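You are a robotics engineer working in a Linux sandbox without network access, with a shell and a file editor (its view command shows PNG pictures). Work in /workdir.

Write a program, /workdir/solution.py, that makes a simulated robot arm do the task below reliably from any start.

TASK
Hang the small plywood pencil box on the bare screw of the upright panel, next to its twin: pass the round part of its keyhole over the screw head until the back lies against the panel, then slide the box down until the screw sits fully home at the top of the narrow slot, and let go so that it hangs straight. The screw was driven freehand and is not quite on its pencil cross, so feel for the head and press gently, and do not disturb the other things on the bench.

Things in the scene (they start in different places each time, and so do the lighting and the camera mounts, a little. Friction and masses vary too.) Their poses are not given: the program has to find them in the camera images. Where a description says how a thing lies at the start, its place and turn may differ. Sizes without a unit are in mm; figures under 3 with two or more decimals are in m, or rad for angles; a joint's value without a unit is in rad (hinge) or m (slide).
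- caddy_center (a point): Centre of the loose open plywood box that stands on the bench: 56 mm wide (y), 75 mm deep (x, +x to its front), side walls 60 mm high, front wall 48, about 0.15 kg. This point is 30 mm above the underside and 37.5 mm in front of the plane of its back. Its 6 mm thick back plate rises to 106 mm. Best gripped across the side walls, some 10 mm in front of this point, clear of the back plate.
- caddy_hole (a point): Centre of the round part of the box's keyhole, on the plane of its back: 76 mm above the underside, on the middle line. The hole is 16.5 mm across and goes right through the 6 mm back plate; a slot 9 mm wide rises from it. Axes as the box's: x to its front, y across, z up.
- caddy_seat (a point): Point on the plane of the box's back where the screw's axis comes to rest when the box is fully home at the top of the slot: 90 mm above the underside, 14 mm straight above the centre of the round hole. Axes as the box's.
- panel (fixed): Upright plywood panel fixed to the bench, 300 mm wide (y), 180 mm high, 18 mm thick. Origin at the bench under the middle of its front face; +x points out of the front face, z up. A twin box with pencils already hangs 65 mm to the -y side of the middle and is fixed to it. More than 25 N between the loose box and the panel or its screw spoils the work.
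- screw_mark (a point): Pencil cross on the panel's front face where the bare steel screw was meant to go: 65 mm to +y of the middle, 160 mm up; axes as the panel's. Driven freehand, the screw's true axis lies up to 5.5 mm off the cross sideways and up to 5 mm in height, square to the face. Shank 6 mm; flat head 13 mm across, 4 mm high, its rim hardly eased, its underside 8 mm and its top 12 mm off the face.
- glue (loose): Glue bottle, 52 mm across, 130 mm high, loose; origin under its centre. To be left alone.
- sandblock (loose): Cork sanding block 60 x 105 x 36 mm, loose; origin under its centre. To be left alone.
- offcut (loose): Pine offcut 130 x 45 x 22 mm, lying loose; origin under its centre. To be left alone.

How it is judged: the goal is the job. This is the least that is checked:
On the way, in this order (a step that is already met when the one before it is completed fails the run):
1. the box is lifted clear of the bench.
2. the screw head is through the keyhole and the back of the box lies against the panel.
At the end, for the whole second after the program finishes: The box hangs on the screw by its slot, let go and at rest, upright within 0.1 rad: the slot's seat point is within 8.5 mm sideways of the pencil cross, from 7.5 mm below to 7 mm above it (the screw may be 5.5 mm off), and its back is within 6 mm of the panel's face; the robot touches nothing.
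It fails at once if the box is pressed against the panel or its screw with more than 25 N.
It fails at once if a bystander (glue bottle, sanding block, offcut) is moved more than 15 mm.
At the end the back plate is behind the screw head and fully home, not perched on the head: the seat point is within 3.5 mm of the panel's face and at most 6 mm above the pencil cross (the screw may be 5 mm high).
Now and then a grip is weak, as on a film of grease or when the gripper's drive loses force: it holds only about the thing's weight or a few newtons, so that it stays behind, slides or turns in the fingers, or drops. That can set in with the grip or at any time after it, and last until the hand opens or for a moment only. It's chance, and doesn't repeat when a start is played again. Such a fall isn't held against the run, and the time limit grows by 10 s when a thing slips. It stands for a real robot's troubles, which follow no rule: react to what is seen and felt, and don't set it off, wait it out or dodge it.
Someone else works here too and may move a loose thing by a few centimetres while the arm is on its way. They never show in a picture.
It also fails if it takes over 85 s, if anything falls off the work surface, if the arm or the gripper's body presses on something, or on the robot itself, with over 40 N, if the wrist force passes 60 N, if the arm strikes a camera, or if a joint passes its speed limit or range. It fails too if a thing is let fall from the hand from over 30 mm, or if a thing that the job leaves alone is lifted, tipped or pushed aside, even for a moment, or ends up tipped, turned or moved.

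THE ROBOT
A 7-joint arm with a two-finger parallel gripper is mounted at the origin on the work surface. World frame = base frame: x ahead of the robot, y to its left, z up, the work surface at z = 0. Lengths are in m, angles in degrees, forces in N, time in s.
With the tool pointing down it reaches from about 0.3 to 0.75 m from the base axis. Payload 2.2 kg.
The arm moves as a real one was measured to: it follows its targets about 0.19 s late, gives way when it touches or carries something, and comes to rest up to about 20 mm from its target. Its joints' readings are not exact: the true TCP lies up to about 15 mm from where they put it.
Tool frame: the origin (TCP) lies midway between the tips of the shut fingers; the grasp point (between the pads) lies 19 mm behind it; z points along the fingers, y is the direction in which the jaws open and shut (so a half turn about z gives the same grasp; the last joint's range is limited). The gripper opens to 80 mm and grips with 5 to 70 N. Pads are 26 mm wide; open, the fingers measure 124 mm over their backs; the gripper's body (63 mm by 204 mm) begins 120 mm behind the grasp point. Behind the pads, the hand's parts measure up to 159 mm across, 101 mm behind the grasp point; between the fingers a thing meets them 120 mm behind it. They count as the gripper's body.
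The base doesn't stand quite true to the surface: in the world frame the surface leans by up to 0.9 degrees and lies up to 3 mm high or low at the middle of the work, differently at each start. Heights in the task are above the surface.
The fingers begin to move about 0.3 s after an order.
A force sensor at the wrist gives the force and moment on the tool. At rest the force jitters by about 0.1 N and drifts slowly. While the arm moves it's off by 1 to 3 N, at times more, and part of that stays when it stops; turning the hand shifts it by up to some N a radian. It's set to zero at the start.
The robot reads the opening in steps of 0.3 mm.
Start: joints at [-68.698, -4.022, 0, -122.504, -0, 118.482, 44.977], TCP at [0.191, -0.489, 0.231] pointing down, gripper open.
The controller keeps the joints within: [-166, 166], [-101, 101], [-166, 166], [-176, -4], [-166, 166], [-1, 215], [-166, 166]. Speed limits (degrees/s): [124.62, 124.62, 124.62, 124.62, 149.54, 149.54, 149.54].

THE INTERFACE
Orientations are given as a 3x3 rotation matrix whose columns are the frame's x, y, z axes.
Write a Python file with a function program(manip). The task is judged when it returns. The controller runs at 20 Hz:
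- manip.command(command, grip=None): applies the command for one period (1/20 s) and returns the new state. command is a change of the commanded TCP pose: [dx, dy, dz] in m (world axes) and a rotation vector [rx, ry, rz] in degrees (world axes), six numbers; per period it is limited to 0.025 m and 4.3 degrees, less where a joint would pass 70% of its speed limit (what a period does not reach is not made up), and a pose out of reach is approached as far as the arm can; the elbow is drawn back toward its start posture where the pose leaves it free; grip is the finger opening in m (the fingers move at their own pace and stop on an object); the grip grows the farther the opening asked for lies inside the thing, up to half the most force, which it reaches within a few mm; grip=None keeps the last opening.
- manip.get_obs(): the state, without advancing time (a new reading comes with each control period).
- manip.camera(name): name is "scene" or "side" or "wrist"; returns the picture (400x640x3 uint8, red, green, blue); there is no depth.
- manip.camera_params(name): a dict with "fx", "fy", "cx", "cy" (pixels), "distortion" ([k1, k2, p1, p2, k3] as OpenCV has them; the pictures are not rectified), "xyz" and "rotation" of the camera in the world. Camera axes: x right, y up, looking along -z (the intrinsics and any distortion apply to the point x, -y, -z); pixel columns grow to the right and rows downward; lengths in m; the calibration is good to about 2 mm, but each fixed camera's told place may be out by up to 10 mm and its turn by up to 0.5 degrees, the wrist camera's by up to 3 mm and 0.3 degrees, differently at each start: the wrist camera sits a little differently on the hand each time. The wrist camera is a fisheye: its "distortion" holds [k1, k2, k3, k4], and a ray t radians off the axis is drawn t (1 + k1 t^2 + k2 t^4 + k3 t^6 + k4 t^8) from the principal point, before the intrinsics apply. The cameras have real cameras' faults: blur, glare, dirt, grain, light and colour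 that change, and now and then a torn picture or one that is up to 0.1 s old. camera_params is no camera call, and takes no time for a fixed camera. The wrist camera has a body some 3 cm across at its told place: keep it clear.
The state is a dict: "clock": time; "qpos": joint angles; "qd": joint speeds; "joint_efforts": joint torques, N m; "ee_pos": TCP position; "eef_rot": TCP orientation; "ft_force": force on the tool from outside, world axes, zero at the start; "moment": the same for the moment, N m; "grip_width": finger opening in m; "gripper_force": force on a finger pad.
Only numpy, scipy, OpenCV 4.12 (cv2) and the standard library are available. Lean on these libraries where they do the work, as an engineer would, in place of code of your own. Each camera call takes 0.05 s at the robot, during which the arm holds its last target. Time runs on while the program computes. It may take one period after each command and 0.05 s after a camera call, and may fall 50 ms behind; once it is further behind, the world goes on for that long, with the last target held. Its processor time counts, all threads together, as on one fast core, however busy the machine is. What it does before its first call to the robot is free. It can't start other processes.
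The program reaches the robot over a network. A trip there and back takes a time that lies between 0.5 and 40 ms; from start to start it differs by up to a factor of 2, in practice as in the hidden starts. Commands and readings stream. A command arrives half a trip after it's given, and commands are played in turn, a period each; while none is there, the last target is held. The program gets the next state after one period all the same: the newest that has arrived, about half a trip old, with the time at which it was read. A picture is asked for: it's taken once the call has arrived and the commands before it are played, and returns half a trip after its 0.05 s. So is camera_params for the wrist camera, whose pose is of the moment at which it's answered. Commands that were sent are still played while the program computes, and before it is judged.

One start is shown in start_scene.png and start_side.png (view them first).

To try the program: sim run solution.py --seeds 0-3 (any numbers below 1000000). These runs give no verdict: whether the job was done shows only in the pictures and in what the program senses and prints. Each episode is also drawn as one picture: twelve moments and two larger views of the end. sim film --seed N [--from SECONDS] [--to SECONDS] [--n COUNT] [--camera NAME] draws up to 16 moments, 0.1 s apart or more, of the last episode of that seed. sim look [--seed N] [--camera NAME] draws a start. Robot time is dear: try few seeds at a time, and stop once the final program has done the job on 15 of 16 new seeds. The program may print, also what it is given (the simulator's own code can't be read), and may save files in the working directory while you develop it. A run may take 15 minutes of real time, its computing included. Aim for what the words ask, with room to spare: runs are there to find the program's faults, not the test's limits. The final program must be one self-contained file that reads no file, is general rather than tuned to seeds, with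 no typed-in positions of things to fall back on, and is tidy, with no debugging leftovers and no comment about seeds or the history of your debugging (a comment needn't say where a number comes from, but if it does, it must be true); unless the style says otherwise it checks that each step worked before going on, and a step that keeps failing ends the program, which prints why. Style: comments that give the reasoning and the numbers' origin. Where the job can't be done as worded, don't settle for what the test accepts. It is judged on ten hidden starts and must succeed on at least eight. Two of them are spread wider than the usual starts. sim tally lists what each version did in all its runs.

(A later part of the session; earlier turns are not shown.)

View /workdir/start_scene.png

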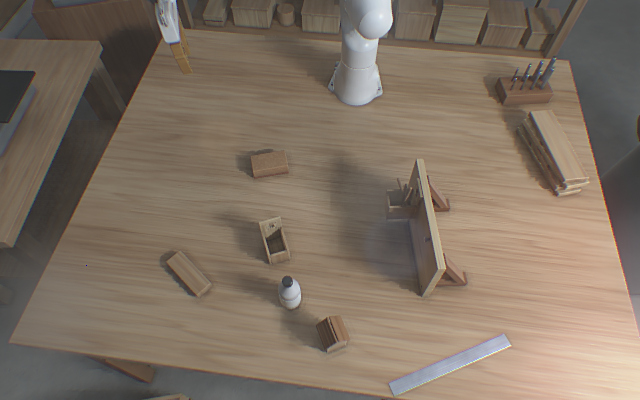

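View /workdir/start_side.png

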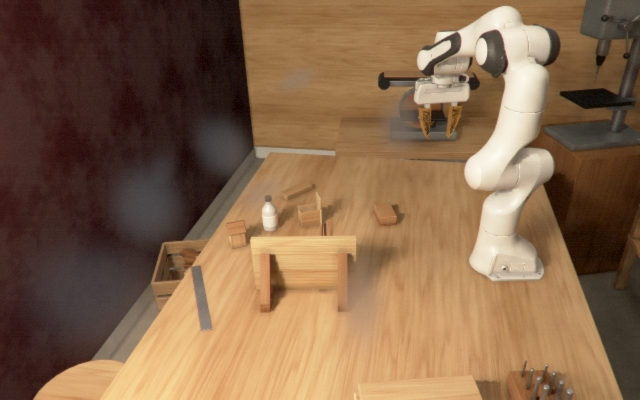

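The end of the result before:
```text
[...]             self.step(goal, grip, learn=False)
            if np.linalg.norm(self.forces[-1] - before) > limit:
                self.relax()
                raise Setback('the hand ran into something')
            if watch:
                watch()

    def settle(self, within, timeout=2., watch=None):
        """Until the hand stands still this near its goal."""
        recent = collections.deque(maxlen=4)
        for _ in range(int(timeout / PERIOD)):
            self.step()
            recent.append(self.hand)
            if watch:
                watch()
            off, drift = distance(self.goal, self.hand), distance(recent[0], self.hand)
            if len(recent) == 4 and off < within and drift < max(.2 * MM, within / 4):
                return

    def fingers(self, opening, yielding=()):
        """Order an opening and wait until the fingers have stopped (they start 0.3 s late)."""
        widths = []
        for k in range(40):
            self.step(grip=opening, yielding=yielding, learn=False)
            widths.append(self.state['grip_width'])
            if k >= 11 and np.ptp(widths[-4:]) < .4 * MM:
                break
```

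```bash
cd /workdir && sim run solution.py --seeds 3008-3015 2>&1 | tail -120
```

```bash
cd /workdir && sed -n 520,1026p solution.py
```

View /workdir/pics/film_79_3001.png

```text
seed 3008: ran (33.61 s, 1.03 s of it while the program computed)
  peaks (forces smoothed over 0.04 s; joint_speed as a share of its limit): {'wrist_N': 5.72, 'joint_speed': 0.3}; upsets: ['caddy was moved 26 mm at 2.3 s']
  printed:
     10.8 s  the box is lifted
     26.0 s  the head is through the keyhole
     32.3 s  seat 2.0 mm off the panel, -1.7 mm above the screw, tilt 0.016 rad
     32.3 s  done: the box hangs on the screw
seed 3009: ran (34.82 s, 1.02 s of it while the program computed)
  peaks (forces smoothed over 0.04 s; joint_speed as a share of its limit): {'wrist_N': 5.53, 'joint_speed': 0.4}; upsets: ['caddy was moved 21 mm at 2.2 s']
  printed:
     11.1 s  the box is lifted
     27.5 s  the head is through the keyhole
     33.5 s  seat 2.1 mm off the panel, -1.4 mm above the screw, tilt 0.017 rad
     33.5 s  done: the box hangs on the screw
seed 3010: ran (34.25 s, 1.05 s of it while the program computed)
  peaks (forces smoothed over 0.04 s; joint_speed as a share of its limit): {'wrist_N': 4.72, 'joint_speed': 0.43}; upsets: ['caddy was moved 18 mm at 2.2 s']
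  printed:
     10.8 s  the box is lifted
     26.9 s  the head is through the keyhole
     33.0 s  seat 0.3 mm off the panel, -1.0 mm above the screw, tilt 0.029 rad
     33.0 s  done: the box hangs on the screw
seed 3011: ran (31.69 s, 0.94 s of it while the program computed)
  peaks (forces smoothed over 0.04 s; joint_speed as a share of its limit): {'wrist_N': 5.48, 'joint_speed': 0.36}; upsets: ['caddy was moved 27 mm at 1.9 s']
  printed:
     10.0 s  the box is lifted
     24.3 s  the head is through the keyhole
     30.4 s  seat 0.2 mm off the panel, -2.0 mm above the screw, tilt 0.004 rad
     30.4 s  done: the box hangs on the screw
seed 3012: ran (33.2 s, 0.61 s of it while the program computed)
  peaks (forces smoothed over 0.04 s; joint_speed as a share of its limit): {'wrist_N': 4.77, 'joint_speed': 0.37}
  printed:
     10.3 s  the box is lifted
     25.8 s  the head is through the keyhole
     31.9 s  seat 2.1 mm off the panel, -1.9 mm above the screw, tilt 0.018 rad
     31.9 s  done: the box hangs on the screw
seed 3013: ran (34.66 s, 0.83 s of it while the program computed)
  peaks (forces smoothed over 0.04 s; joint_speed as a share of its limit): {'wrist_N': 4.3, 'joint_speed': 0.46}
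  printed:
     12.8 s  the box is lifted
     27.6 s  the head is through the keyhole
     33.4 s  seat -0.8 mm off the panel, -0.3 mm above the screw, tilt 0.024 rad
     33.4 s  done: the box hangs on the screw
seed 3014: ran (38.04 s, 1.02 s of it while the program computed)
  peaks (forces smoothed over 0.04 s; joint_speed as a share of its limit): {'wrist_N': 4.19, 'joint_speed': 0.48}; upsets: ['caddy was moved 22 mm at 2.2 s']
  printed:
     12.8 s  the box is lifted
     30.7 s  the head is through the keyhole
     36.7 s  seat 2.1 mm off the panel, -0.7 mm above the screw, tilt 0.014 rad
     36.7 s  done: the box hangs on the screw
seed 3015: ran (33.77 s, 0.92 s of it while the program computed)
  peaks (forces smoothed over 0.04 s; joint_speed as a share of its limit): {'wrist_N': 4.88, 'joint_speed': 0.38}; upsets: ['caddy was moved 17 mm at 2.7 s']
  printed:
     12.0 s  the box is lifted
     26.5 s  the head is through the keyhole
     32.5 s  seat 2.0 mm off the panel, -2.6 mm above the screw, tilt 0.020 rad
     32.5 s  done: the box hangs on the screw
seed 3008 drawn, picture: /workdir/pics/film_87_3008.png
seed 3009 drawn, picture: /workdir/pics/film_87_3009.png
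seed 3010 drawn, picture: /workdir/pics/film_87_3010.png
seed 3011 drawn, picture: /workdir/pics/film_87_3011.png
seed 3012 drawn, picture: /workdir/pics/film_87_3012.png
seed 3013 drawn, picture: /workdir/pics/film_87_3013.png
seed 3014 drawn, picture: /workdir/pics/film_87_3014.png
seed 3015 drawn, picture: /workdir/pics/film_87_3015.png
8 run
```

```text
                break
        return widths[-1]

    def picture(self, name, frames):
        """The median of three frames removes a torn one and much of the grain."""
        shots = [self.manip.camera(name) for _ in range(frames)]
        if frames == 1:
            return shots[0]
        a, b, c = shots
        return np.maximum(np.minimum(a, b), np.minimum(np.maximum(a, b), c))

    def scene_view(self):
        lens = self.manip.camera_params('scene')
        return View(self.picture('scene', 3), lens, pose(lens['xyz'], lens['rotation']))

    def wrist_view(self, frames=3):
        """View with the hand's own parts covered; view.hand is the hand's pose in it."""
        image = self.picture('wrist', frames)
        self.state = self.manip.get_obs()
        view = View(image, self.lens, self.hand @ self.mount)
        view.hand = self.hand
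        cv2.fillPoly(view.free, [HAND_OUTLINE], 0)
        for side in (-1, 1):
            finger = (FINGER + [0, self.state['grip_width'] / 2, 0]) * [1, side, 1]
            view.cover(apply(self.hand, finger))
        return view


# ---------------------------------------------------------------- the job

OPEN = 73 * MM  # 8 mm clear of each side wall; no wider, as the glue bottle may stand close by
WIDEST = 80 * MM
SHUT = 40 * MM  # far enough inside the box's 56 mm for the full grip force
HOVER = 185 * MM  # fingertip height for travel: a held box's underside is then 27 mm above the bottle
# What the hand must stay out of, in the panel's frame: the panel and the twin, the twin's
# pencils (triangulated from pictures) and wherever the screw may be.
KEEP_OUT = np.r_[PANEL.cuboids, np.array([[(15, -85, 130), (66, -44, 202)], [(0, 53, 148), (12, 77, 172)]]) * MM]
# Outline of the hand in the tool frame: body, finger mounts, fingers, camera.
HAND_POINTS = np.array([*itertools.product((-32, 0, 32), np.linspace(-102, 102, 13), (-139, -170)),
                        *itertools.product((-25, 25), np.linspace(-80, 80, 9), (-120,)),
                        *itertools.product((-15, 15), (-60, 60), (-70,)),
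                        *itertools.product((-13, 13), (-42, 42), (0,)),
                        *itertools.product((56, 96), (-4, 36), (-165,))]) * MM
# The box fallen on a side, its front or its back: its turn and the height of its centre.
LYING = [(turn(np.pi / 2 * np.array(axis)), height * MM)
         for axis, height in (((1, 0, 0), 28), ((-1, 0, 0), 28), ((0, 1, 0), 37.5), ((0, -1, 0), 37.5))]
# Edge scores. In trial pictures right matches mostly scored 0.45 to 0.65, in dim light through a
# smudged lens 0.36; the sanding block, taken for the box, scored up to 0.36. POSSIBLE is enough
# where a thing is only being confirmed in the place it is known to be.
SURE, LIKELY, POSSIBLE = .42, .33, .22


def grip_pose(lean):
    """The tool in the box's frame, leaning towards the box's front.

    The pads hold the side walls 47 mm up and almost over the centre of mass (32 mm from the back,
    by the boards' volumes), so a weak grip has little cause to turn. The camera is on the side of
    the back plate: from there it sees screw and keyhole at once, and joint 7 is mid-range at the panel."""
    return pose(np.array([-3, 0, 17]) * MM, turn([0, lean, 0]) @ turn([0, 0, np.pi]) @ DOWN) @ pose([0, 0, 19 * MM])


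def backed_off(hand, length):
    return hand @ pose([0, 0, -length])


class Job:
    def __init__(self, manip):
        self.arm = Arm(manip)
        self.park = self.arm.hand
        self.panel = self.box = None  # world poses, as last seen
        self.bench = 0.  # height of the bench by the arm's own readings
        self.screw = MARK  # foot of the screw in the panel's frame
        self.held = self.first_held = None  # the box in the tool frame: now, and when gripped
        self.lean = 0.
        self.at_panel = False  # the box has been carried there, and the panel seen from close by
        self.fallen = False  # the box has been lost from a height
        self.threaded = False  # the head is through the keyhole, so it is safe to let go
        self.hanging = False  # the box was last seen on the screw, out of the hand

    def say(self, text):
        print(f"{self.arm.manip.get_obs()['clock']:5.1f} s  {text}")

    def along_panel(self, T, shift):
        return moved(T, [*(self.panel[:3, :3] @ shift), 0, 0, 0])

    def on_panel(self, T, point=(0, 0, 0)):
        """A point of the frame T, in the panel's frame."""
        return apply(inv(self.panel) @ T, point)

    def stand_off(self, T, gap):
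        """The pose, moved out if it is nearer than this to the panel's front."""
        x, y, _ = self.on_panel(T)
        return self.along_panel(T, [max(0, gap - x) if x > -.05 and abs(y) < .25 else 0, 0, 0])

    def hole_offset(self):
        """From the foot of the screw to the held box's hole, in the panel's axes."""
        return self.on_panel(self.arm.hand @ self.held, HOLE) - self.screw

    def hand_for(self, gap, tip=np.radians(-.5)):
        """Hand pose that puts the hole this far in front of the panel, in line with the screw.
        By default the top leads a little: it is nearer the hole than the foot is, so if it
        touches first the plate still gets under the head."""
        return self.panel @ pose(self.screw + [gap, 0, 0], turn([0, tip, 0])) @ pose(-HOLE) @ inv(self.held)

    # ------------------------------------------------------------ finding things

    def survey(self):
        """Search the arm's whole reach in the scene picture for the panel, then for the box.
        Returns the places where the box may be, the likeliest first."""
        view = self.arm.scene_view()
        panel, score = locate(view, PANEL, pose([.52, 0, 0]), (.28, .42), 4 * MM, 3, 4, spread((5, 5, 5), (.6, .6, 2)))[0]
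        if score < LIKELY:
            raise Setback('the panel is not to be seen')
        if self.panel is None:
            self.panel = panel
        # The twin looks just like the box, and the panel's braces are full of edges.
        view.cover(apply(panel, TWIN_OUTLINE))
        view.cover(apply(panel, corners((-110, -160, 0), (0, 160, 180))))
        places = []
        for box, _ in locate(view, BOX, pose([.52, 0, .03]), (.28, .48), 3 * MM, 10, 12, spread((2, 2, 2), (.5, .5, 4))):
            if np.hypot(*box[:2, 3]) < .8 and all(np.linalg.norm(box[:3, 3] - p[:3, 3]) > .06 for p in places):
                places.append(box)
        return places

    def hover_over(self, box, height):
        hand = at_height(upright(box[:3, 3], yaw_of(box)) @ grip_pose(0), self.bench + height)
        self.arm.move(reachable(self.stand_off(hand, .13)), .3, OPEN)
        self.arm.settle(6 * MM, 1)

    def match_box(self, view, near, within):
        """Best pose and score for the box standing on the bench, at any turn."""
        def best(rest, height):
            centre = pose([*near[:2, 3], self.bench + height], rest)
            return locate(view, BOX, centre, (within, within), 2 * MM, 8, 5, spread((4, 4, 10), (1.5, 1.5, 4)),
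                          [(PANEL, self.panel)])[0]

        view.cover(apply(self.panel, TWIN_OUTLINE))
        box, score = best(None, .03)
        if self.fallen and score < SURE + .03 and max(best(*rest)[1] for rest in LYING) > max(score + .05, SURE):
            raise Impasse('the box has fallen over, and this program cannot stand it up')
        return box, score

    def seek_box(self):
        """From afar the offcut can pass for the box, so the wrist camera has the last word.
        80 mm covers both cameras' errors and someone moving the box meanwhile."""
        arm = self.arm
        if distance(arm.goal, self.park) > .02:
            arm.move(reachable(at_height(arm.goal, self.park[2, 3])), .15)
            arm.move(self.park, .3)
        best = None, 0
        for place in self.survey()[:3]:
            self.hover_over(place, HOVER)
            best = max(best, self.match_box(arm.wrist_view(), place, .08), key=score_of)
            if best[1] > SURE:
                break
        if best[1] < LIKELY:
            raise (Impasse if self.fallen else Setback)('the box is not to be found')
        self.box = best[0]

    def track_box(self):
        view = self.arm.wrist_view()
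        box, score = fit(view, BOX, self.box, spread((4, 4, 4), (1, 1, 2)), [(PANEL, self.panel)])
        if (score < SURE or distance(box, self.box) > 12 * MM) and not self.hanging:
            box, score = max((box, score), self.match_box(view, self.box, .08), key=score_of)
        if score < (POSSIBLE if distance(box, self.box) < 6 * MM else LIKELY):
            raise Setback('the box is not under the hand')
        self.box = box

    def find_panel(self, view, others=()):
        """The scene camera and the arm's readings can disagree by 3 cm, too much for a plain fit."""
        centre = upright([*self.panel[:2, 3], self.bench], yaw_of(self.panel))
        panel, score = locate(view, PANEL, centre, (.045, .045), 2 * MM, 1.5, 3, spread((3, 3, 6), (1, 1, 1)),
                              others, swing=3)[0]
        if score < LIKELY:
            raise Setback('the panel is not where it was seen')
        self.panel = panel

    def track_panel(self, view, box):
        panel, score = fit(view, PANEL, self.panel, spread((2.5, 2.5, 2.5), (.5, .5, .5)), [(BOX, box)])
        if score < POSSIBLE:
            raise Setback('the panel is lost from sight')
        self.panel = panel

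    # ------------------------------------------------------------ watching the grip

    def holding(self):
        return self.held is not None and self.arm.state['grip_width'] > 50 * MM

    def feel_grip(self, strict=True):
        if not self.holding():
            raise Setback('the box has left the fingers')
        if strict and self.arm.state['gripper_force'] < 32:  # a sound grip reads a steady 35 N
            raise Setback('the grip has lost its force')

    def check_grip(self, view, strict=True):
        """Measure the box in the hand. Small shifts are allowed for; a grip that is going is given up."""
        self.feel_grip(strict)
        first = self.first_held is None
        # Between flat pads the box can only slide and pitch.
        leeway = spread((3, 3, 3), (1, 2, 1.5)) if first else spread((2.5, .7, 2.5), (.5, 2.5, .5))
        guess, others = view.hand @ self.held, [(PANEL, self.panel)]
        if self.lean < np.radians(20):  # then the back plate's top, with the clearest edges, is in front of the fingers
            view.cover(apply(guess, corners((-41, -31, 40), (-28, 31, 79))), False)
        box, score = fit(view, BOX, guess, leeway, others)
        if score < SURE:  # slid far down, it needs a guess of its own
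            slid = max((fit(view, BOX, guess @ pose([0, 0, -drop]), leeway, others) for drop in (.01, .02)), key=score_of)
            if slid[1] > score + .1:
                box, score = slid
        if score < POSSIBLE:
            raise Setback('the box is not where it was gripped')
        self.held = inv(view.hand) @ box
        if first:
            self.first_held = self.held
        if distance(self.held, self.first_held) > (6 if strict else 14) * MM:
            raise Setback('the box has slipped in the fingers')

    def look(self, strict=True):
        """Panel and held box from one picture, so that the arm's and the camera's errors cancel."""
        view = self.arm.wrist_view()
        self.track_panel(view, view.hand @ self.held)
        self.check_grip(view, strict)
        return view

    # ------------------------------------------------------------ picking up

    def grasp(self):
        """Hand pose on the box, leaning no more than it must to keep 12 mm from the panel and the twin."""
        options = []
        for lean in np.radians([0, 15, 30, 45]):
            hand = reachable(self.box @ grip_pose(lean))
            points = self.on_panel(hand, HAND_POINTS)[:, None]
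            room = np.maximum(KEEP_OUT[:, 0] - points, points - KEEP_OUT[:, 1]).max(2).min()
            options.append((min(room, 12 * MM), lean, hand))
        room, self.lean, hand = max(options, key=lambda option: option[0])
        if room < 0:
            raise Impasse('there is no room for the hand between the box and the panel')
        return hand

    def take_hold(self):
        arm = self.arm
        for _ in range(4):
            grasp = self.grasp()
            above = reachable(backed_off(grasp, .095))  # fingertips 17 mm over the back plate
            if distance(at_height(above, arm.goal[2, 3]), arm.goal) > .04:
                high = max(arm.goal[2, 3], above[2, 3], self.bench + HOVER)
                arm.move(reachable(at_height(arm.goal, high)))
                arm.move(reachable(at_height(above, high)))
            arm.move(above, .15, OPEN)
            arm.settle(3 * MM, 1)
            self.track_box()
            if distance(self.grasp(), grasp) < 10 * MM:
                break
        else:
            raise Setback('the box does not stay where it was seen')
        # Go down in two stages with a look after each: the arm drifts some 3 mm over the way.
        for short, speed in ((.045, .12), (0, .08)):
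            grasp = self.grasp()
            skew = difference(grasp, self.box @ grip_pose(self.lean))[5]
            arm.move(backed_off(grasp, short), speed, OPEN if abs(skew) < np.radians(5) else WIDEST, limit=6)
            arm.settle(2 * MM, .8)
            self.track_box()
        if distance(self.grasp(), grasp) > 10 * MM:
            raise Setback('the box has moved')
        if not self.hanging:
            self.bench = self.box[2, 3] - .03
        width = arm.fingers(SHUT)
        self.held, self.first_held = inv(grip_pose(self.lean)), None
        self.threaded = self.at_panel = self.hanging
        self.fallen = False
        if width > 55.5 * MM and abs(skew) > np.radians(3) and not self.hanging:
            # A square grip reads 54.3 mm. For some turns of the box joint 7 runs out short of
            # square: then the box is turned on the bench to where it can be gripped properly.
            arm.move(moved(arm.goal, [0, 0, 0, 0, 0, skew + np.sign(skew) * np.radians(12)]))
            raise Setback('the box stood at a turn that the wrist cannot reach')
        self.check_grip(arm.wrist_view(1), strict=not self.hanging)

    def lift(self):
        """Only 25 mm at first: a grip that is weak from the start shows here, where a fall is harmless."""
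        arm = self.arm
        arm.move(moved(arm.goal, [0, 0, .025, 0, 0, 0]), .08, watch=self.feel_grip)
        arm.settle(5 * MM, .4, self.feel_grip)
        self.check_grip(arm.wrist_view())
        self.say('the box is lifted')

    # ------------------------------------------------------------ hanging

    def carry(self):
        """Over the bystanders to the front of the panel."""
        arm, high = self.arm, self.bench + HOVER
        clear = self.stand_off(arm.goal, .11)  # from the panel's foot, straight up leads into the screw
        if distance(clear, arm.goal) > 5 * MM:
            arm.move(clear, .1, watch=self.feel_grip)
        arm.move(reachable(at_height(arm.goal, high)), .2, watch=self.feel_grip)
        arm.move(reachable(at_height(self.hand_for(.115), high)), .22, watch=self.feel_grip)
        arm.settle(5 * MM, 1, self.feel_grip)
        view = arm.wrist_view()
        self.find_panel(view, [(BOX, view.hand @ self.held)])
        self.at_panel = True
        self.check_grip(view)
        arm.move(at_height(self.hand_for(.045), high), .15, watch=self.feel_grip)

    def aim(self):
        """Find the screw and line the hole up with it, 6 mm short of the head. A slanting view
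        gives the screw's height; one from above tells that apart from an error in depth."""
        arm = self.arm
        # Should the pictures show nothing, this leaves the search by feel to start at the cross.
        evidence = -(SCREW_GRID / MM) ** 2 @ [.05, .0005, .0005]
        for gap, tip in ((.058, max(0, np.radians(30) - self.lean)), (.045, 0)):
            arm.move(self.hand_for(gap, tip), .12, watch=self.feel_grip)
            arm.settle(3 * MM, 1.2, self.feel_grip)
            view = self.look()
            evidence = evidence + screw_evidence(view, self.panel, [(BOX, view.hand @ self.held)])
            self.screw = MARK + SCREW_GRID[np.unravel_index(evidence.argmax(), evidence.shape)] * [0, 1, 1]
        arm.move(self.hand_for(.021), .12, watch=self.feel_grip)
        arm.settle(1 * MM, 1.2, self.feel_grip)
        self.look()
        arm.move(self.hand_for(.018), .05)
        arm.settle(.4 * MM, 1.5, self.feel_grip)
        arm.tare()

    def press(self, push, down=None, shift=(0, 0), give=(0, 0)):
        """One period of pressing the box towards the panel, and downwards, with these forces (N).
        shift moves it across and up the panel; give lets it yield those ways. Speeds are in mm/s."""
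        arm, axes = self.arm, self.panel[:3, :3].T
        self.feel_grip(strict=False)  # once on the screw, going on is the best answer to a weak grip
        force = axes @ arm.force
        if np.linalg.norm(force) > 14:  # well short of the 25 N that spoil the work
            arm.relax()
            raise Setback('the box is jammed')
        speed = np.array([-np.clip(6 * (push - force[0]), -25, 10), *np.clip(1.5 * force[1:] * give, -3, 3)])
        if self.hole_offset()[0] < -5 * MM:  # the box is sliding in the fingers: keep them off the panel
            speed[0] = max(speed[0], 0)
        if down is not None:
            speed[2] = -np.clip(6 * (down - force[2]), -20, 12)
        arm.step(self.along_panel(arm.goal, speed * MM * PERIOD + [0, *shift]),
                 yielding=axes[:1] if down is None else axes[::2])
        return force, self.hole_offset()

    def thread(self):
        """Press with 3 N until the back lies on the panel. If the box stops on the head instead,
        slide it over the head in a spiral whose turns are closer than the hole's 3.5 mm of play."""
        angle, last, firm, off = 0., np.zeros(2), 0, self.hole_offset()
        for _ in range(int(18 / PERIOD)):
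            radius = 1.8 * MM * angle / (2 * np.pi)
            point = radius * np.array([.8 * np.sin(angle), -np.cos(angle)])  # height is the less sure
            inside = off[0] < 8.5 * MM  # pressed on the head's top, 12 mm out, this reads 10 to 11
            self.feel_grip(strict=not inside)
            force, off = self.press(6 if inside and firm > 10 else 3, shift=point - last, give=(inside, inside))
            last = point
            firm = firm + 1 if force[0] > 2 else 0
            if (off[0] < 2.5 * MM and firm > 4) or (inside and firm > 30 and force[0] > 5) or off[0] < -5 * MM:
                break  # there, stuck, or sliding in the fingers: the picture will tell
            if not inside and firm > 2:
                if not angle:  # the miss may come from a slip since the last look
                    self.look()
                    last = last + (self.hole_offset() - off)[1:]
                angle += 5 * MM * PERIOD / max(radius, 1 * MM)
        else:
            raise Setback('the keyhole did not find the screw head')
        self.look(strict=False)
        off = self.hole_offset()
        if off[0] > 4 * MM:
            raise Setback('the box does not lie against the panel')
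        self.threaded = True
        self.say('the head is through the keyhole' + (', found by feel' if angle else ''))
        if angle:
            self.screw = self.screw + off * [0, 1, 1]

    def seat(self):
        """Slide down the 14 mm of slot, keeping against the panel, until it is stopped with 4 N."""
        start = self.hole_offset()[2]
        for _ in range(3):
            firm = 0
            for _ in range(int(5 / PERIOD)):
                force, off = self.press(2.5, 5, give=(1, 0))
                firm = firm + 1 if force[2] > 4 else 0
                if firm > 4 or off[2] - start < -21 * MM:  # home, or sliding in the fingers
                    break
            if min(off[2], off[2] - start) < -9 * MM:  # the rim would have stopped it within 4 mm
                break
            for _ in range(25):  # caught on the head's rim: unload it and press the plate home
                self.press(7, -1, give=(1, 0))
        else:
            raise Setback('the box does not slide down the slot')
        for _ in range(14):  # let the screw take just the weight, so nothing springs when the hand opens
            self.press(1, 1.5, give=(1, 0))

    # ------------------------------------------------------------ letting go

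    def set_down(self):
        """Stand the held box on the bench: in the free space before the screw, or else where it stood."""
        arm, watch = self.arm, functools.partial(self.feel_grip, strict=False)
        held = self.held if self.first_held is None else self.first_held
        hand = self.box @ inv(held)
        if self.at_panel:
            hand = self.panel @ pose([.08, MARK[1] + .025, .03]) @ inv(held)
            if self.on_panel(arm.hand)[0] < .07:
                arm.relax()
                arm.move(self.stand_off(arm.goal, .075), .06, watch=watch)
        elif arm.goal[2, 3] - hand[2, 3] < .04:
            hand = at_height(arm.goal, hand[2, 3])
        if arm.goal[2, 3] - hand[2, 3] > .04:
            if distance(at_height(hand, arm.goal[2, 3]), arm.goal) > .015:
                arm.move(at_height(hand, arm.goal[2, 3]), .2, watch=watch)
            arm.move(moved(hand, [0, 0, .035, 0, 0, 0]), .2, watch=watch)
        # A slipped box hangs lower than thought, so the last stretch is slow and ends on contact.
        with contextlib.suppress(Setback):
            arm.move(moved(hand, [0, 0, -.006, 0, 0, 0]), .03, limit=6)
        for _ in range(8):
            arm.step(learn=False)

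    def inspect(self, expected):
        """Step back from the screw and see whether the box hangs on it. True if it is fully home."""
        arm = self.arm
        home = pose(self.screw + [1.5 * MM, 0, 0] - SEAT)
        perched = moved(home, [.012, 0, .010, 0, .1, 0])
        guesses = home, perched, inv(self.panel) @ self.box
        arm.move(self.along_panel(arm.goal, [.02, 0, .05]), .08)
        arm.move(self.panel @ pose(MARK + [.11, 0, 0], grip_pose(0)[:3, :3]), .1)
        arm.settle(4 * MM, .6)
        view = arm.wrist_view()
        self.track_panel(view, self.panel @ home)
        box, score = max((fit(view, BOX, self.panel @ guess, spread((2, 2, 3), (1.2, 2, 1.5)), [(PANEL, self.panel)])
                          for guess in guesses), key=score_of)
        off = self.on_panel(box, SEAT) - self.screw
        tilt = np.linalg.norm(difference(inv(self.panel) @ box, home)[3:5])
        self.hanging = score > (POSSIBLE if expected else LIKELY) and np.linalg.norm(off) < .025
        if not self.hanging:
            self.say('the box is not on the screw')
            return False
        self.box = box
        self.say(f'seat {off[0] / MM:.1f} mm off the panel, {off[2] / MM:+.1f} mm above the screw, tilt {tilt:.3f} rad')
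        # Under the head the plate has 2 mm of play; perched on the head, it stands about 9 mm off.
        return off[0] < 4.5 * MM and abs(off[2]) < 6 * MM and tilt < .08

    def let_go(self):
        """Free the hand where the box is borne, which also ends a weak grip, and see where the box
        is now. True if it hangs fully home."""
        arm, borne, threaded = self.arm, self.held is None, self.threaded
        if self.holding() and not threaded:
            try:
                self.set_down()
                borne = True
            except Setback as why:
                self.say(str(why))
        if self.held is not None:
            self.box = arm.hand @ self.held
        at_screw = self.box is not None and np.linalg.norm(self.on_panel(self.box, HOLE) - self.screw) < .04
        if self.holding() and not (borne or at_screw):
            raise Impasse('the box cannot be set down')
        if self.box is None:
            return False
        arm.fingers(WIDEST if at_screw else OPEN, self.panel[:3, :3].T[::2])
        self.held, self.threaded, self.hanging = None, False, at_screw
        arm.relax()
        if at_screw and self.inspect(expected=threaded):
            return True
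        if not self.hanging:
            self.fallen |= at_screw or not borne
            self.find_again()
        return False

    def find_again(self):
        """Look for the box on the bench around where it left the hand."""
        arm, last, self.box = self.arm, self.box, None
        arm.move(reachable(at_height(arm.goal, self.bench + HOVER + .03)), .15)  # above the pencils too
        self.hover_over(last, HOVER + .03)
        view = arm.wrist_view()
        if self.on_panel(last)[0] < .2:
            self.find_panel(view)
        box, score = self.match_box(view, last, .16 if self.fallen else .08)
        if score > (SURE if self.fallen else LIKELY):
            self.box = box

    # ------------------------------------------------------------ the whole

    def attempt(self):
        if self.box is None:
            self.seek_box()
        self.take_hold()
        if self.hanging:  # on the screw but not home: back to where the hole is centred
            self.arm.move(self.hand_for(max(self.hole_offset()[0], 1.5 * MM)), .02)
        else:
            self.lift()
            self.carry()
            self.aim()
        self.thread()
        self.seat()

    def run(self):
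        for _ in range(5):
            for step in (self.attempt, self.let_go):
                try:
                    if step():
                        return
                except Setback as why:
                    self.say(str(why))
        raise Impasse('five attempts have failed')


def program(manip):
    job = Job(manip)
    try:
        job.run()
        job.say('done: the box hangs on the screw')
    except Impasse as why:
        job.say(f'stopped: {why}')
```

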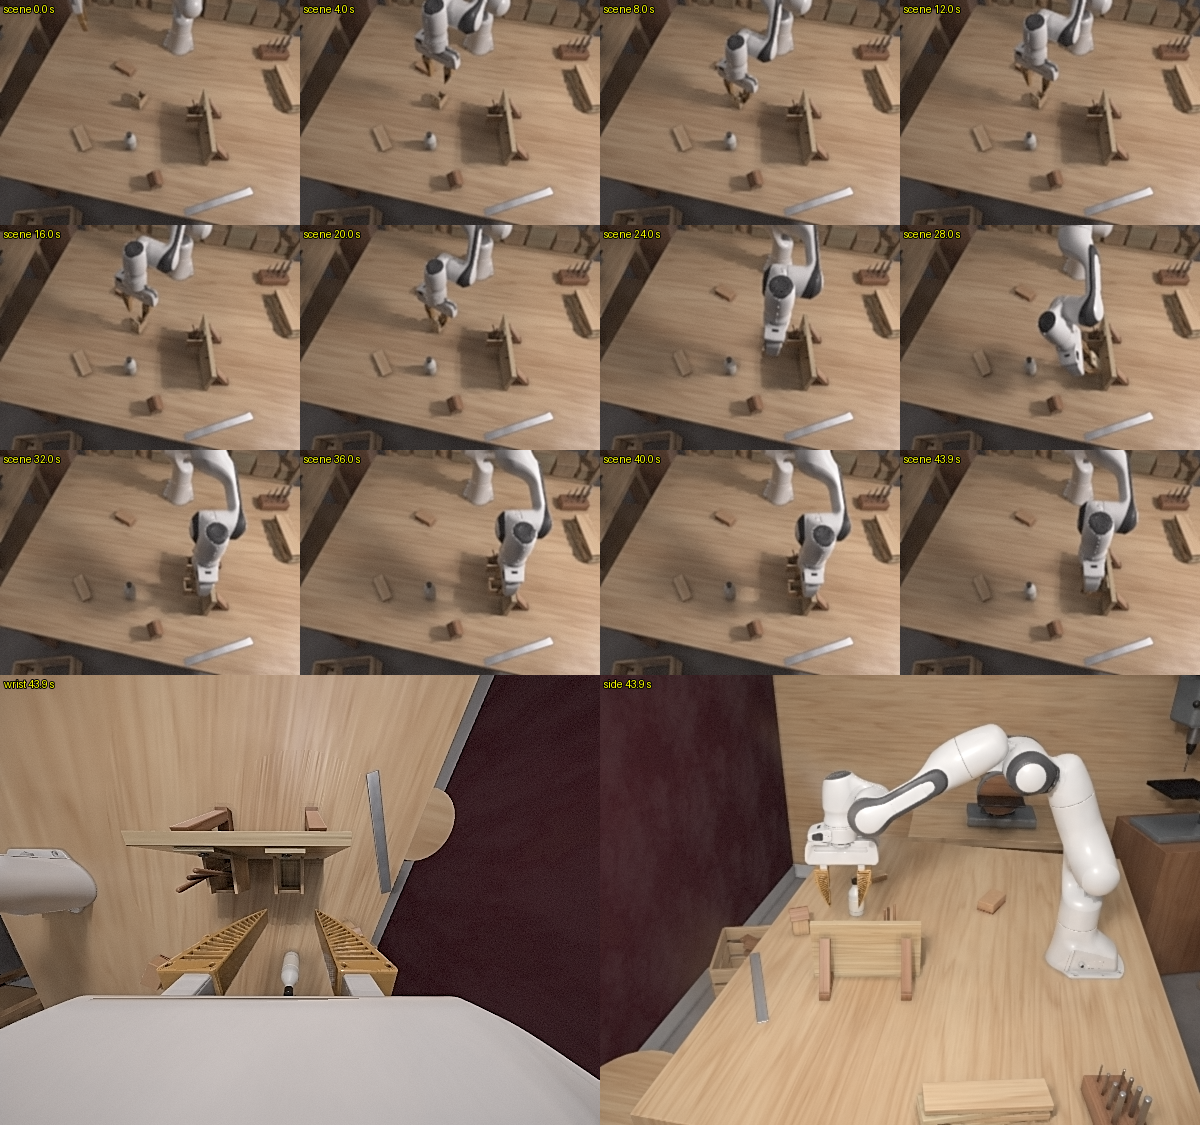

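```bash
cd /workdir && cat > dev/ends.py <<'EOF'
import cv2, glob, numpy as np
ends, pairs = [], []
for s in range(3000, 3016):
    im = cv2.imread(sorted(glob.glob(f'pics/film_*_{s}.png'))[-1])
    c = cv2.resize(im[790:930, 150:370], None, fx=1.8, fy=1.8, interpolation=cv2.INTER_CUBIC)
    cv2.putText(c, str(s), (4, 18), 0, .6, (0, 255, 255), 2); ends.append(c)
    a, b = im[0:225, 0:300], im[450:675, 900:1200]
    p = np.hstack([a, b]).copy(); cv2.putText(p, str(s), (4, 215), 0, .6, (0, 255, 255), 2); pairs.append(p)
cv2.imwrite('ends.png', np.vstack([np.hstack(ends[i:i+4]) for i in range(0, 16, 4)]))
cv2.imwrite('pairs.png', np.vstack([np.hstack(pairs[i:i+3]) for i in range(0, 15, 3)] + [np.hstack([pairs[15], pairs[15]*0, pairs[15]*0])]))
EOF
python3 dev/ends.py; md5sum solution.py; sim tally | tail -40
```

View /workdir/ends.png

View /workdir/pairs.png

```text
d62b84ca8623e89222a86e6337721651  solution.py
versions 1-2: 3 runs
version 3, dev/p2.py: 1 runs, on seeds 2; peak wrist force 1 N, highest fall 0 mm, largest shift of a thing to be left alone 0 mm
version 4, dev/p3.py: 16 runs, on seeds 0-15; peak wrist force 0 N, highest fall 0 mm, largest shift of a thing to be left alone 0 mm
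version 5, dev/trial.py: 5 runs, on seeds 0-4; peak wrist force 5 N, highest fall 0 mm, largest shift of a thing to be left alone 0 mm
version 6, dev/trial.py: 4 runs, on seeds 5-8; peak wrist force 5 N, highest fall 0 mm, largest shift of a thing to be left alone 0 mm
version 7, dev/trial.py: 7 runs, on seeds 9-15; peak wrist force 6 N, highest fall 122 mm, largest shift of a thing to be left alone 0 mm
version 8, dev/trial.py: 8 runs, on seeds 100-107; peak wrist force 9 N, highest fall 0 mm, largest shift of a thing to be left alone 0 mm
version 9, dev/trial.py: 6 runs, on seeds 10-15; peak wrist force 6 N, highest fall 120 mm, largest shift of a thing to be left alone 0 mm
version 10, dev/trial.py: 6 runs, on seeds 100-105; peak wrist force 8 N, highest fall 61 mm, largest shift of a thing to be left alone 0 mm
version 11, dev/trial.py: 3 runs, on seeds 6-8; peak wrist force 7 N, highest fall 0 mm, largest shift of a thing to be left alone 0 mm
version 12, solution.py: 8 runs, on seeds 2000-2007; peak wrist force 6 N, highest fall 83 mm, largest shift of a thing to be left alone 1 mm
version 13, dev/trial.py: 3 runs, on seeds 2001,2004,2007; peak wrist force 5 N, highest fall 0 mm, largest shift of a thing to be left alone 0 mm
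version 14, solution.py as it stands: 17 runs, on seeds 2004,3000-3015; peak wrist force 6 N, highest fall 0 mm, largest shift of a thing to be left alone 0 mm
```

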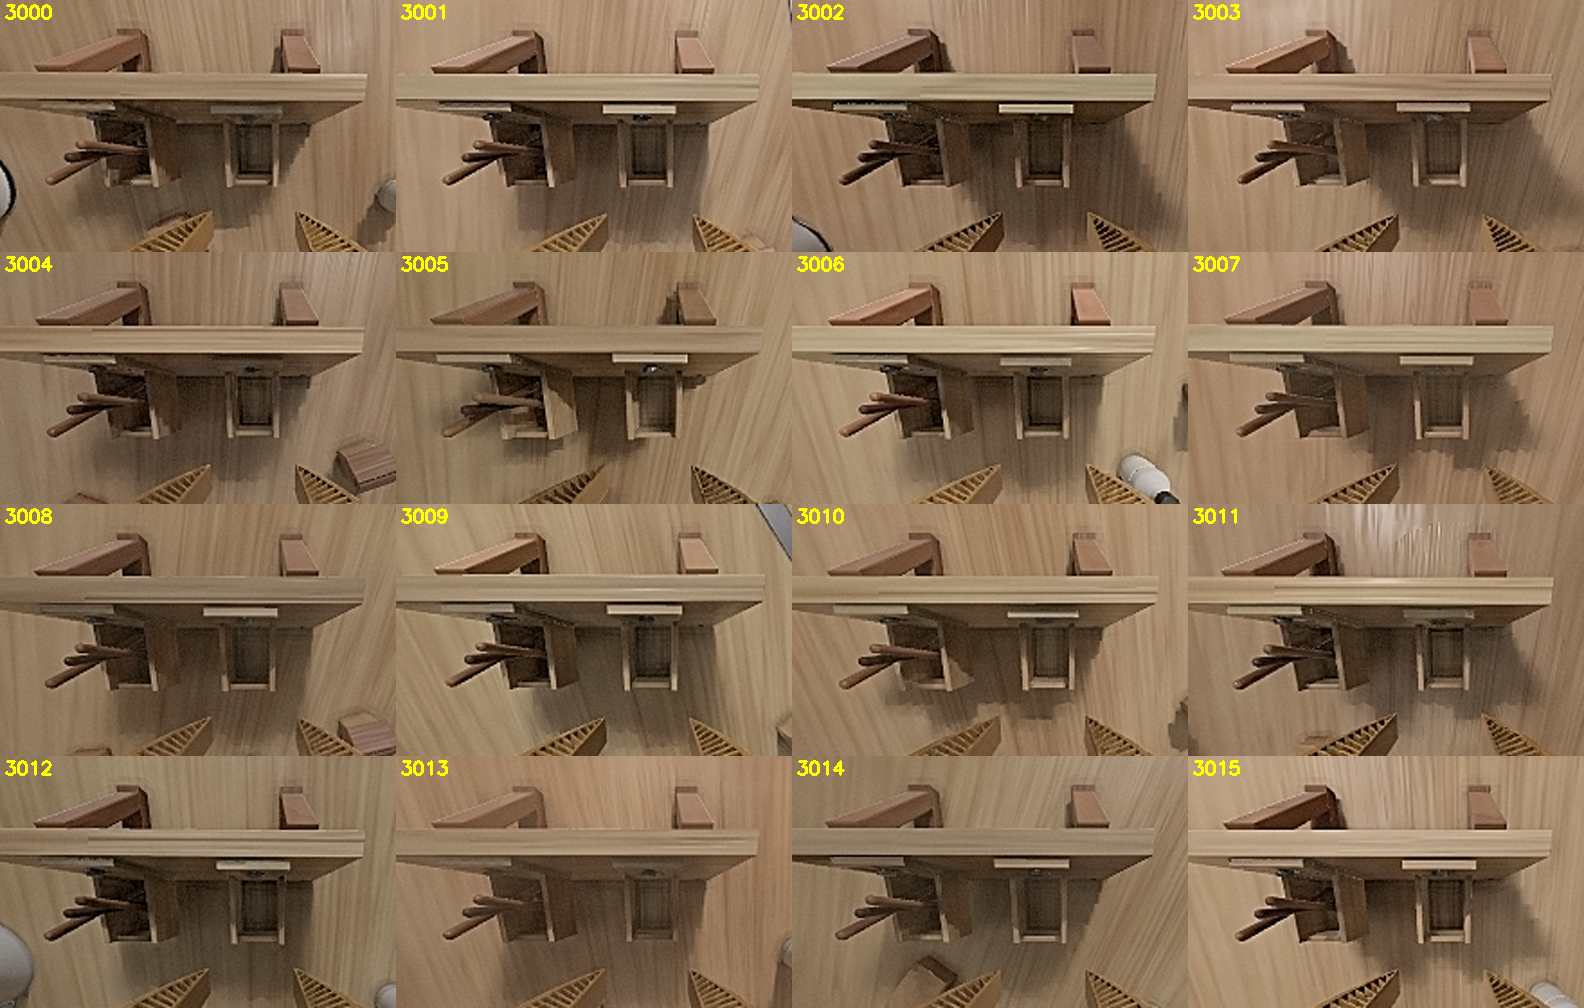

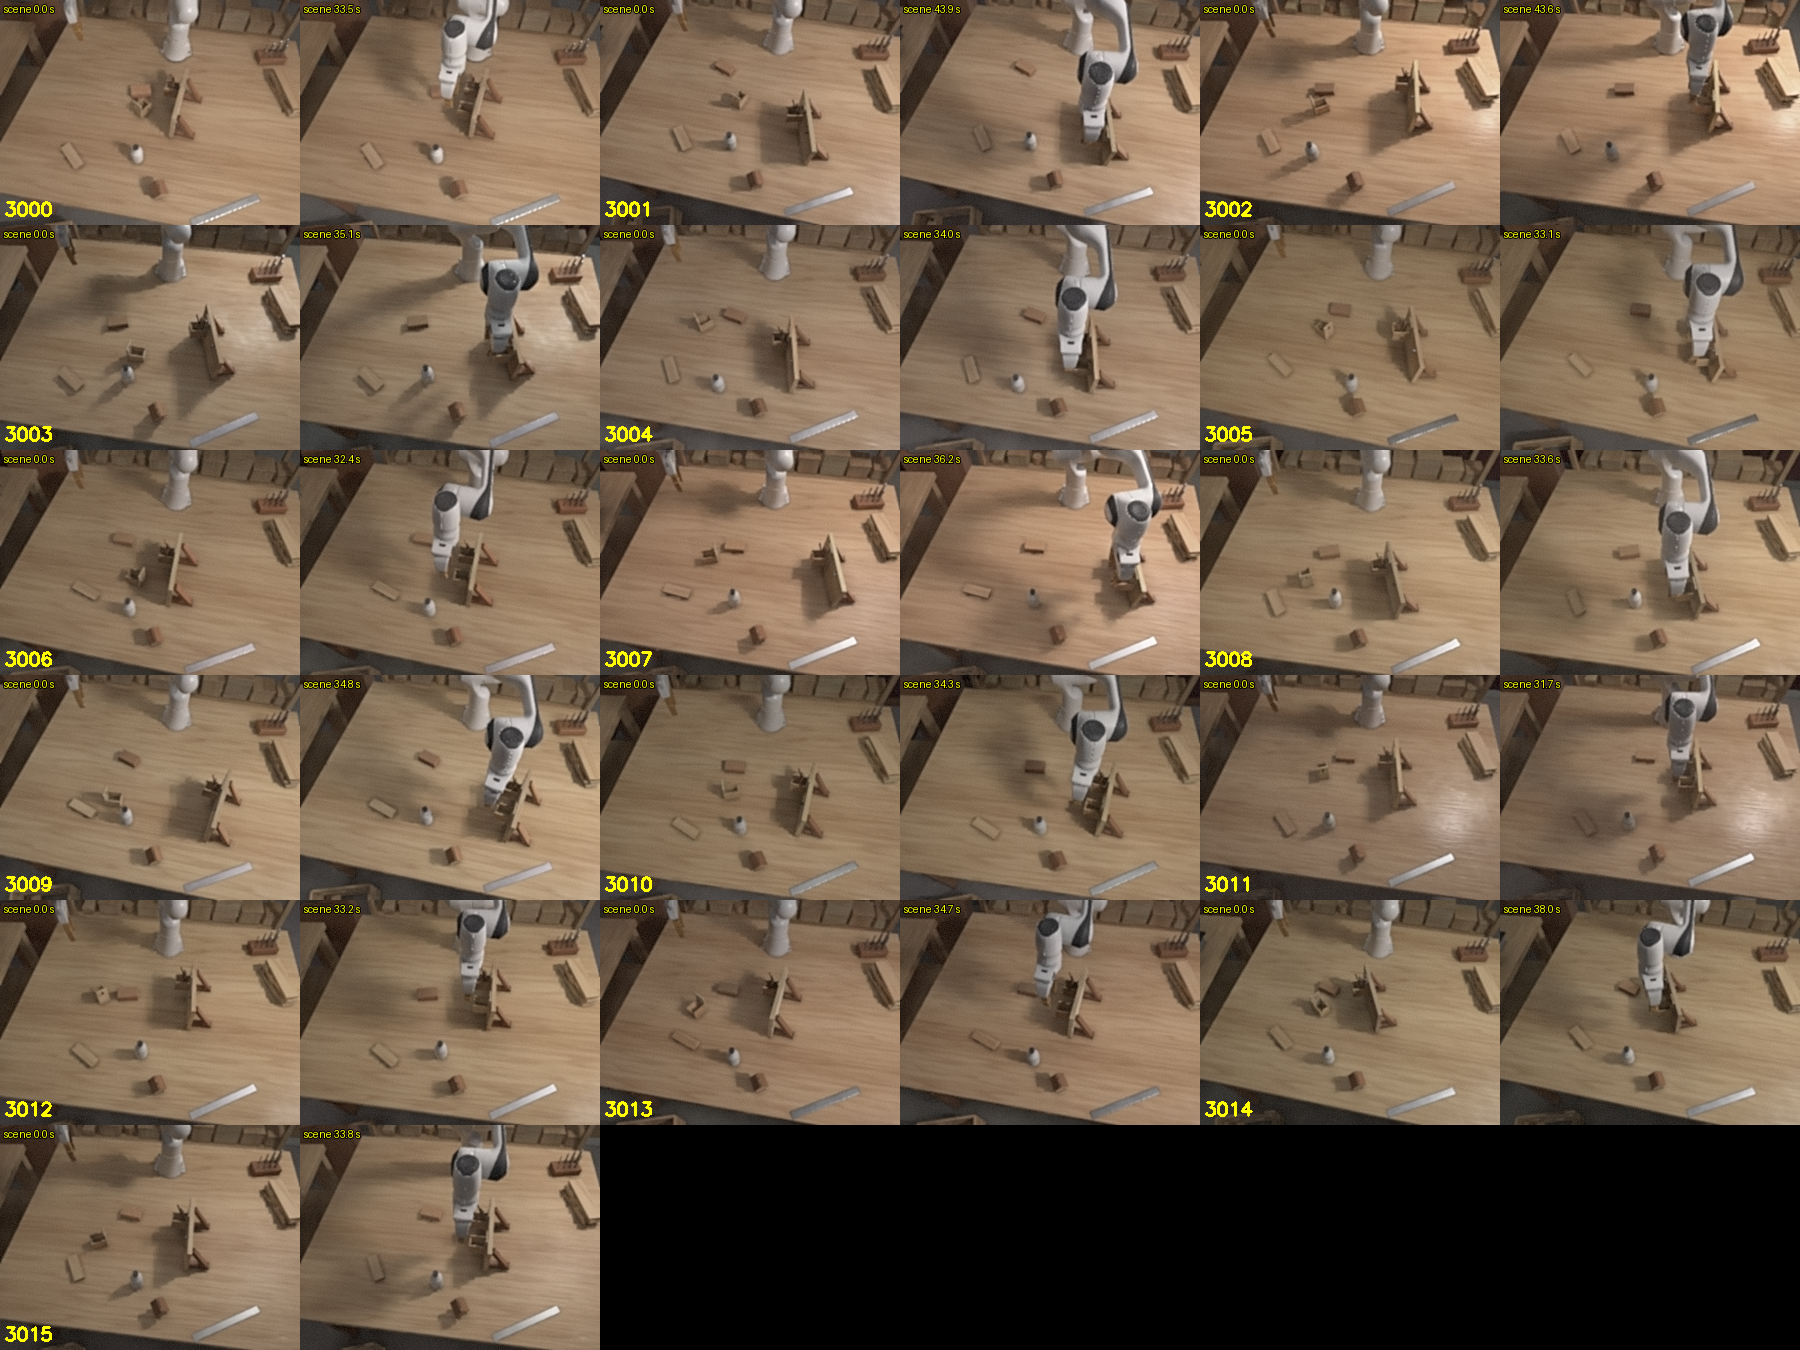

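```bash
cd /workdir && for f in $(grep -l "^seed 200[0-7]: ran" /tmp/bash_jobs.$UID/*/stdout 2>/dev/null); do echo "== $f"; grep -A1 "^seed 200[0-7]: " $f | cut -c1-330; done; sim tally --help 2>&1 | head -20
```

```text
usage: sim tally [-h] [program]

positional arguments:
  program

options:
  -h, --help  show this help message and exit
```

```bash
cd /workdir && ls pics | grep _200; grep -rl "2002" /tmp/bash_jobs.$UID/*/stdout /tmp/*.txt /tmp/*.log *.txt *.log dev/*.txt dev/*.log 2>/dev/null | head; sim tally solution.py | tail
```

```text
film_67_2000.png
film_67_2001.png
film_67_2002.png
film_67_2003.png
film_67_2004.png
film_67_2005.png
film_67_2006.png
film_67_2007.png
film_68_2001.png
film_69_2007.png
film_70_2004.png
film_71_2004.png
/tmp/bash_jobs.1000/990ae782df68/stdout
log5.txt
version 5, dev/trial.py: 5 runs, on seeds 0-4; peak wrist force 5 N, highest fall 0 mm, largest shift of a thing to be left alone 0 mm
version 6, dev/trial.py: 4 runs, on seeds 5-8; peak wrist force 5 N, highest fall 0 mm, largest shift of a thing to be left alone 0 mm
version 7, dev/trial.py: 7 runs, on seeds 9-15; peak wrist force 6 N, highest fall 122 mm, largest shift of a thing to be left alone 0 mm
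version 8, dev/trial.py: 8 runs, on seeds 100-107; peak wrist force 9 N, highest fall 0 mm, largest shift of a thing to be left alone 0 mm
version 9, dev/trial.py: 6 runs, on seeds 10-15; peak wrist force 6 N, highest fall 120 mm, largest shift of a thing to be left alone 0 mm
version 10, dev/trial.py: 6 runs, on seeds 100-105; peak wrist force 8 N, highest fall 61 mm, largest shift of a thing to be left alone 0 mm
version 11, dev/trial.py: 3 runs, on seeds 6-8; peak wrist force 7 N, highest fall 0 mm, largest shift of a thing to be left alone 0 mm
version 12, solution.py: 8 runs, on seeds 2000-2007; peak wrist force 6 N, highest fall 83 mm, largest shift of a thing to be left alone 1 mm
version 13, dev/trial.py: 3 runs, on seeds 2001,2004,2007; peak wrist force 5 N, highest fall 0 mm, largest shift of a thing to be left alone 0 mm
version 14, solution.py as it stands: 17 runs, on seeds 2004,3000-3015; peak wrist force 6 N, highest fall 0 mm, largest shift of a thing to be left alone 0 mm
```

```bash
cd /workdir && cut -c1-300 log5.txt | grep -v drawn | head -100
```

```text
seed 2000: ran (33.38 s, 1.23 s of it while the program computed)
  peaks (forces smoothed over 0.04 s; joint_speed as a share of its limit): {'wrist_N': 3.96, 'joint_speed': 0.34}; upsets: ['caddy was moved 18 mm at 1.9 s']
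  printed:
     10.8 s  the box is lifted
     26.1 s  the head is through the keyhole
     32.1 s  seat 1.5 mm off the panel, -2.0 mm above the screw, tilt 0.012 rad
     32.1 s  done: the box hangs on the screw
seed 2001: ran (37.18 s, 1.08 s of it while the program computed)
  peaks (forces smoothed over 0.04 s; joint_speed as a share of its limit): {'wrist_N': 4.39, 'joint_speed': 0.48}
  printed:
     10.8 s  the box is lifted
     29.5 s  the head is through the keyhole, found by feel
     35.9 s  seat -0.8 mm off the panel, -1.6 mm above the screw, tilt 0.025 rad
     35.9 s  done: the box hangs on the screw
seed 2002: ran (48.3 s, 0.96 s of it while the program computed)
  peaks (forces smoothed over 0.04 s; joint_speed as a share of its limit): {'wrist_N': 5.22, 'joint_speed': 0.47}
  printed:
     13.1 s  the box is lifted
     13.9 s  the grip has lost its force
     14.1 s  the box has left the fingers
     25.4 s  the box is lifted
     40.9 s  the head is through the keyhole
     47.0 s  seat -0.3 mm off the panel, -0.5 mm above the screw, tilt 0.017 rad
     47.0 s  done: the box hangs on the screw
seed 2003: ran (33.69 s, 1.23 s of it while the program computed)
  peaks (forces smoothed over 0.04 s; joint_speed as a share of its limit): {'wrist_N': 4.52, 'joint_speed': 0.3}
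  printed:
     10.2 s  the box is lifted
     26.4 s  the head is through the keyhole
     32.4 s  seat -0.9 mm off the panel, -1.2 mm above the screw, tilt 0.020 rad
     32.4 s  done: the box hangs on the screw
seed 2004: stopped at 85.00 s: out of time (85.0 s, 2.52 s of it while the program computed)
  peaks (forces smoothed over 0.04 s; joint_speed as a share of its limit): {'wrist_N': 3.26, 'joint_speed': 0.34}; upsets: ['caddy was moved 35 mm at 2.5 s']
  printed:
     12.0 s  the box is lifted
     18.2 s  the box is not where it was gripped
     34.2 s  the box is lifted
     40.4 s  the box is not where it was gripped
     56.4 s  the box is lifted
     62.7 s  the box is not where it was gripped
     79.4 s  the box is lifted
seed 2005: ran (34.47 s, 1.21 s of it while the program computed)
  peaks (forces smoothed over 0.04 s; joint_speed as a share of its limit): {'wrist_N': 4.11, 'joint_speed': 0.28}; upsets: ['caddy was moved 27 mm at 3.6 s']
  printed:
     12.7 s  the box is lifted
     27.3 s  the head is through the keyhole
     33.2 s  seat 1.5 mm off the panel, -1.4 mm above the screw, tilt 0.010 rad
     33.2 s  done: the box hangs on the screw
seed 2006: ran (34.02 s, 0.91 s of it while the program computed)
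  peaks (forces smoothed over 0.04 s; joint_speed as a share of its limit): {'wrist_N': 4.34, 'joint_speed': 0.33}; upsets: ['caddy was moved 24 mm at 2.7 s']
  printed:
     11.7 s  the box is lifted
     26.6 s  the head is through the keyhole
     32.7 s  seat 1.1 mm off the panel, -1.1 mm above the screw, tilt 0.006 rad
     32.7 s  done: the box hangs on the screw
seed 2007: ran (38.11 s, 1.19 s of it while the program computed)
  peaks (forces smoothed over 0.04 s; joint_speed as a share of its limit): {'wrist_N': 5.64, 'joint_speed': 0.48}; upsets: ['caddy was moved 34 mm at 2.4 s']
  printed:
     12.2 s  the box is lifted
     30.9 s  the head is through the keyhole, found by feel
     36.8 s  seat 2.2 mm off the panel, +0.3 mm above the screw, tilt 0.024 rad
     36.8 s  done: the box hangs on the screw
8 run

real	4m53.107s
user	0m0.089s
sys	0m0.013s
```

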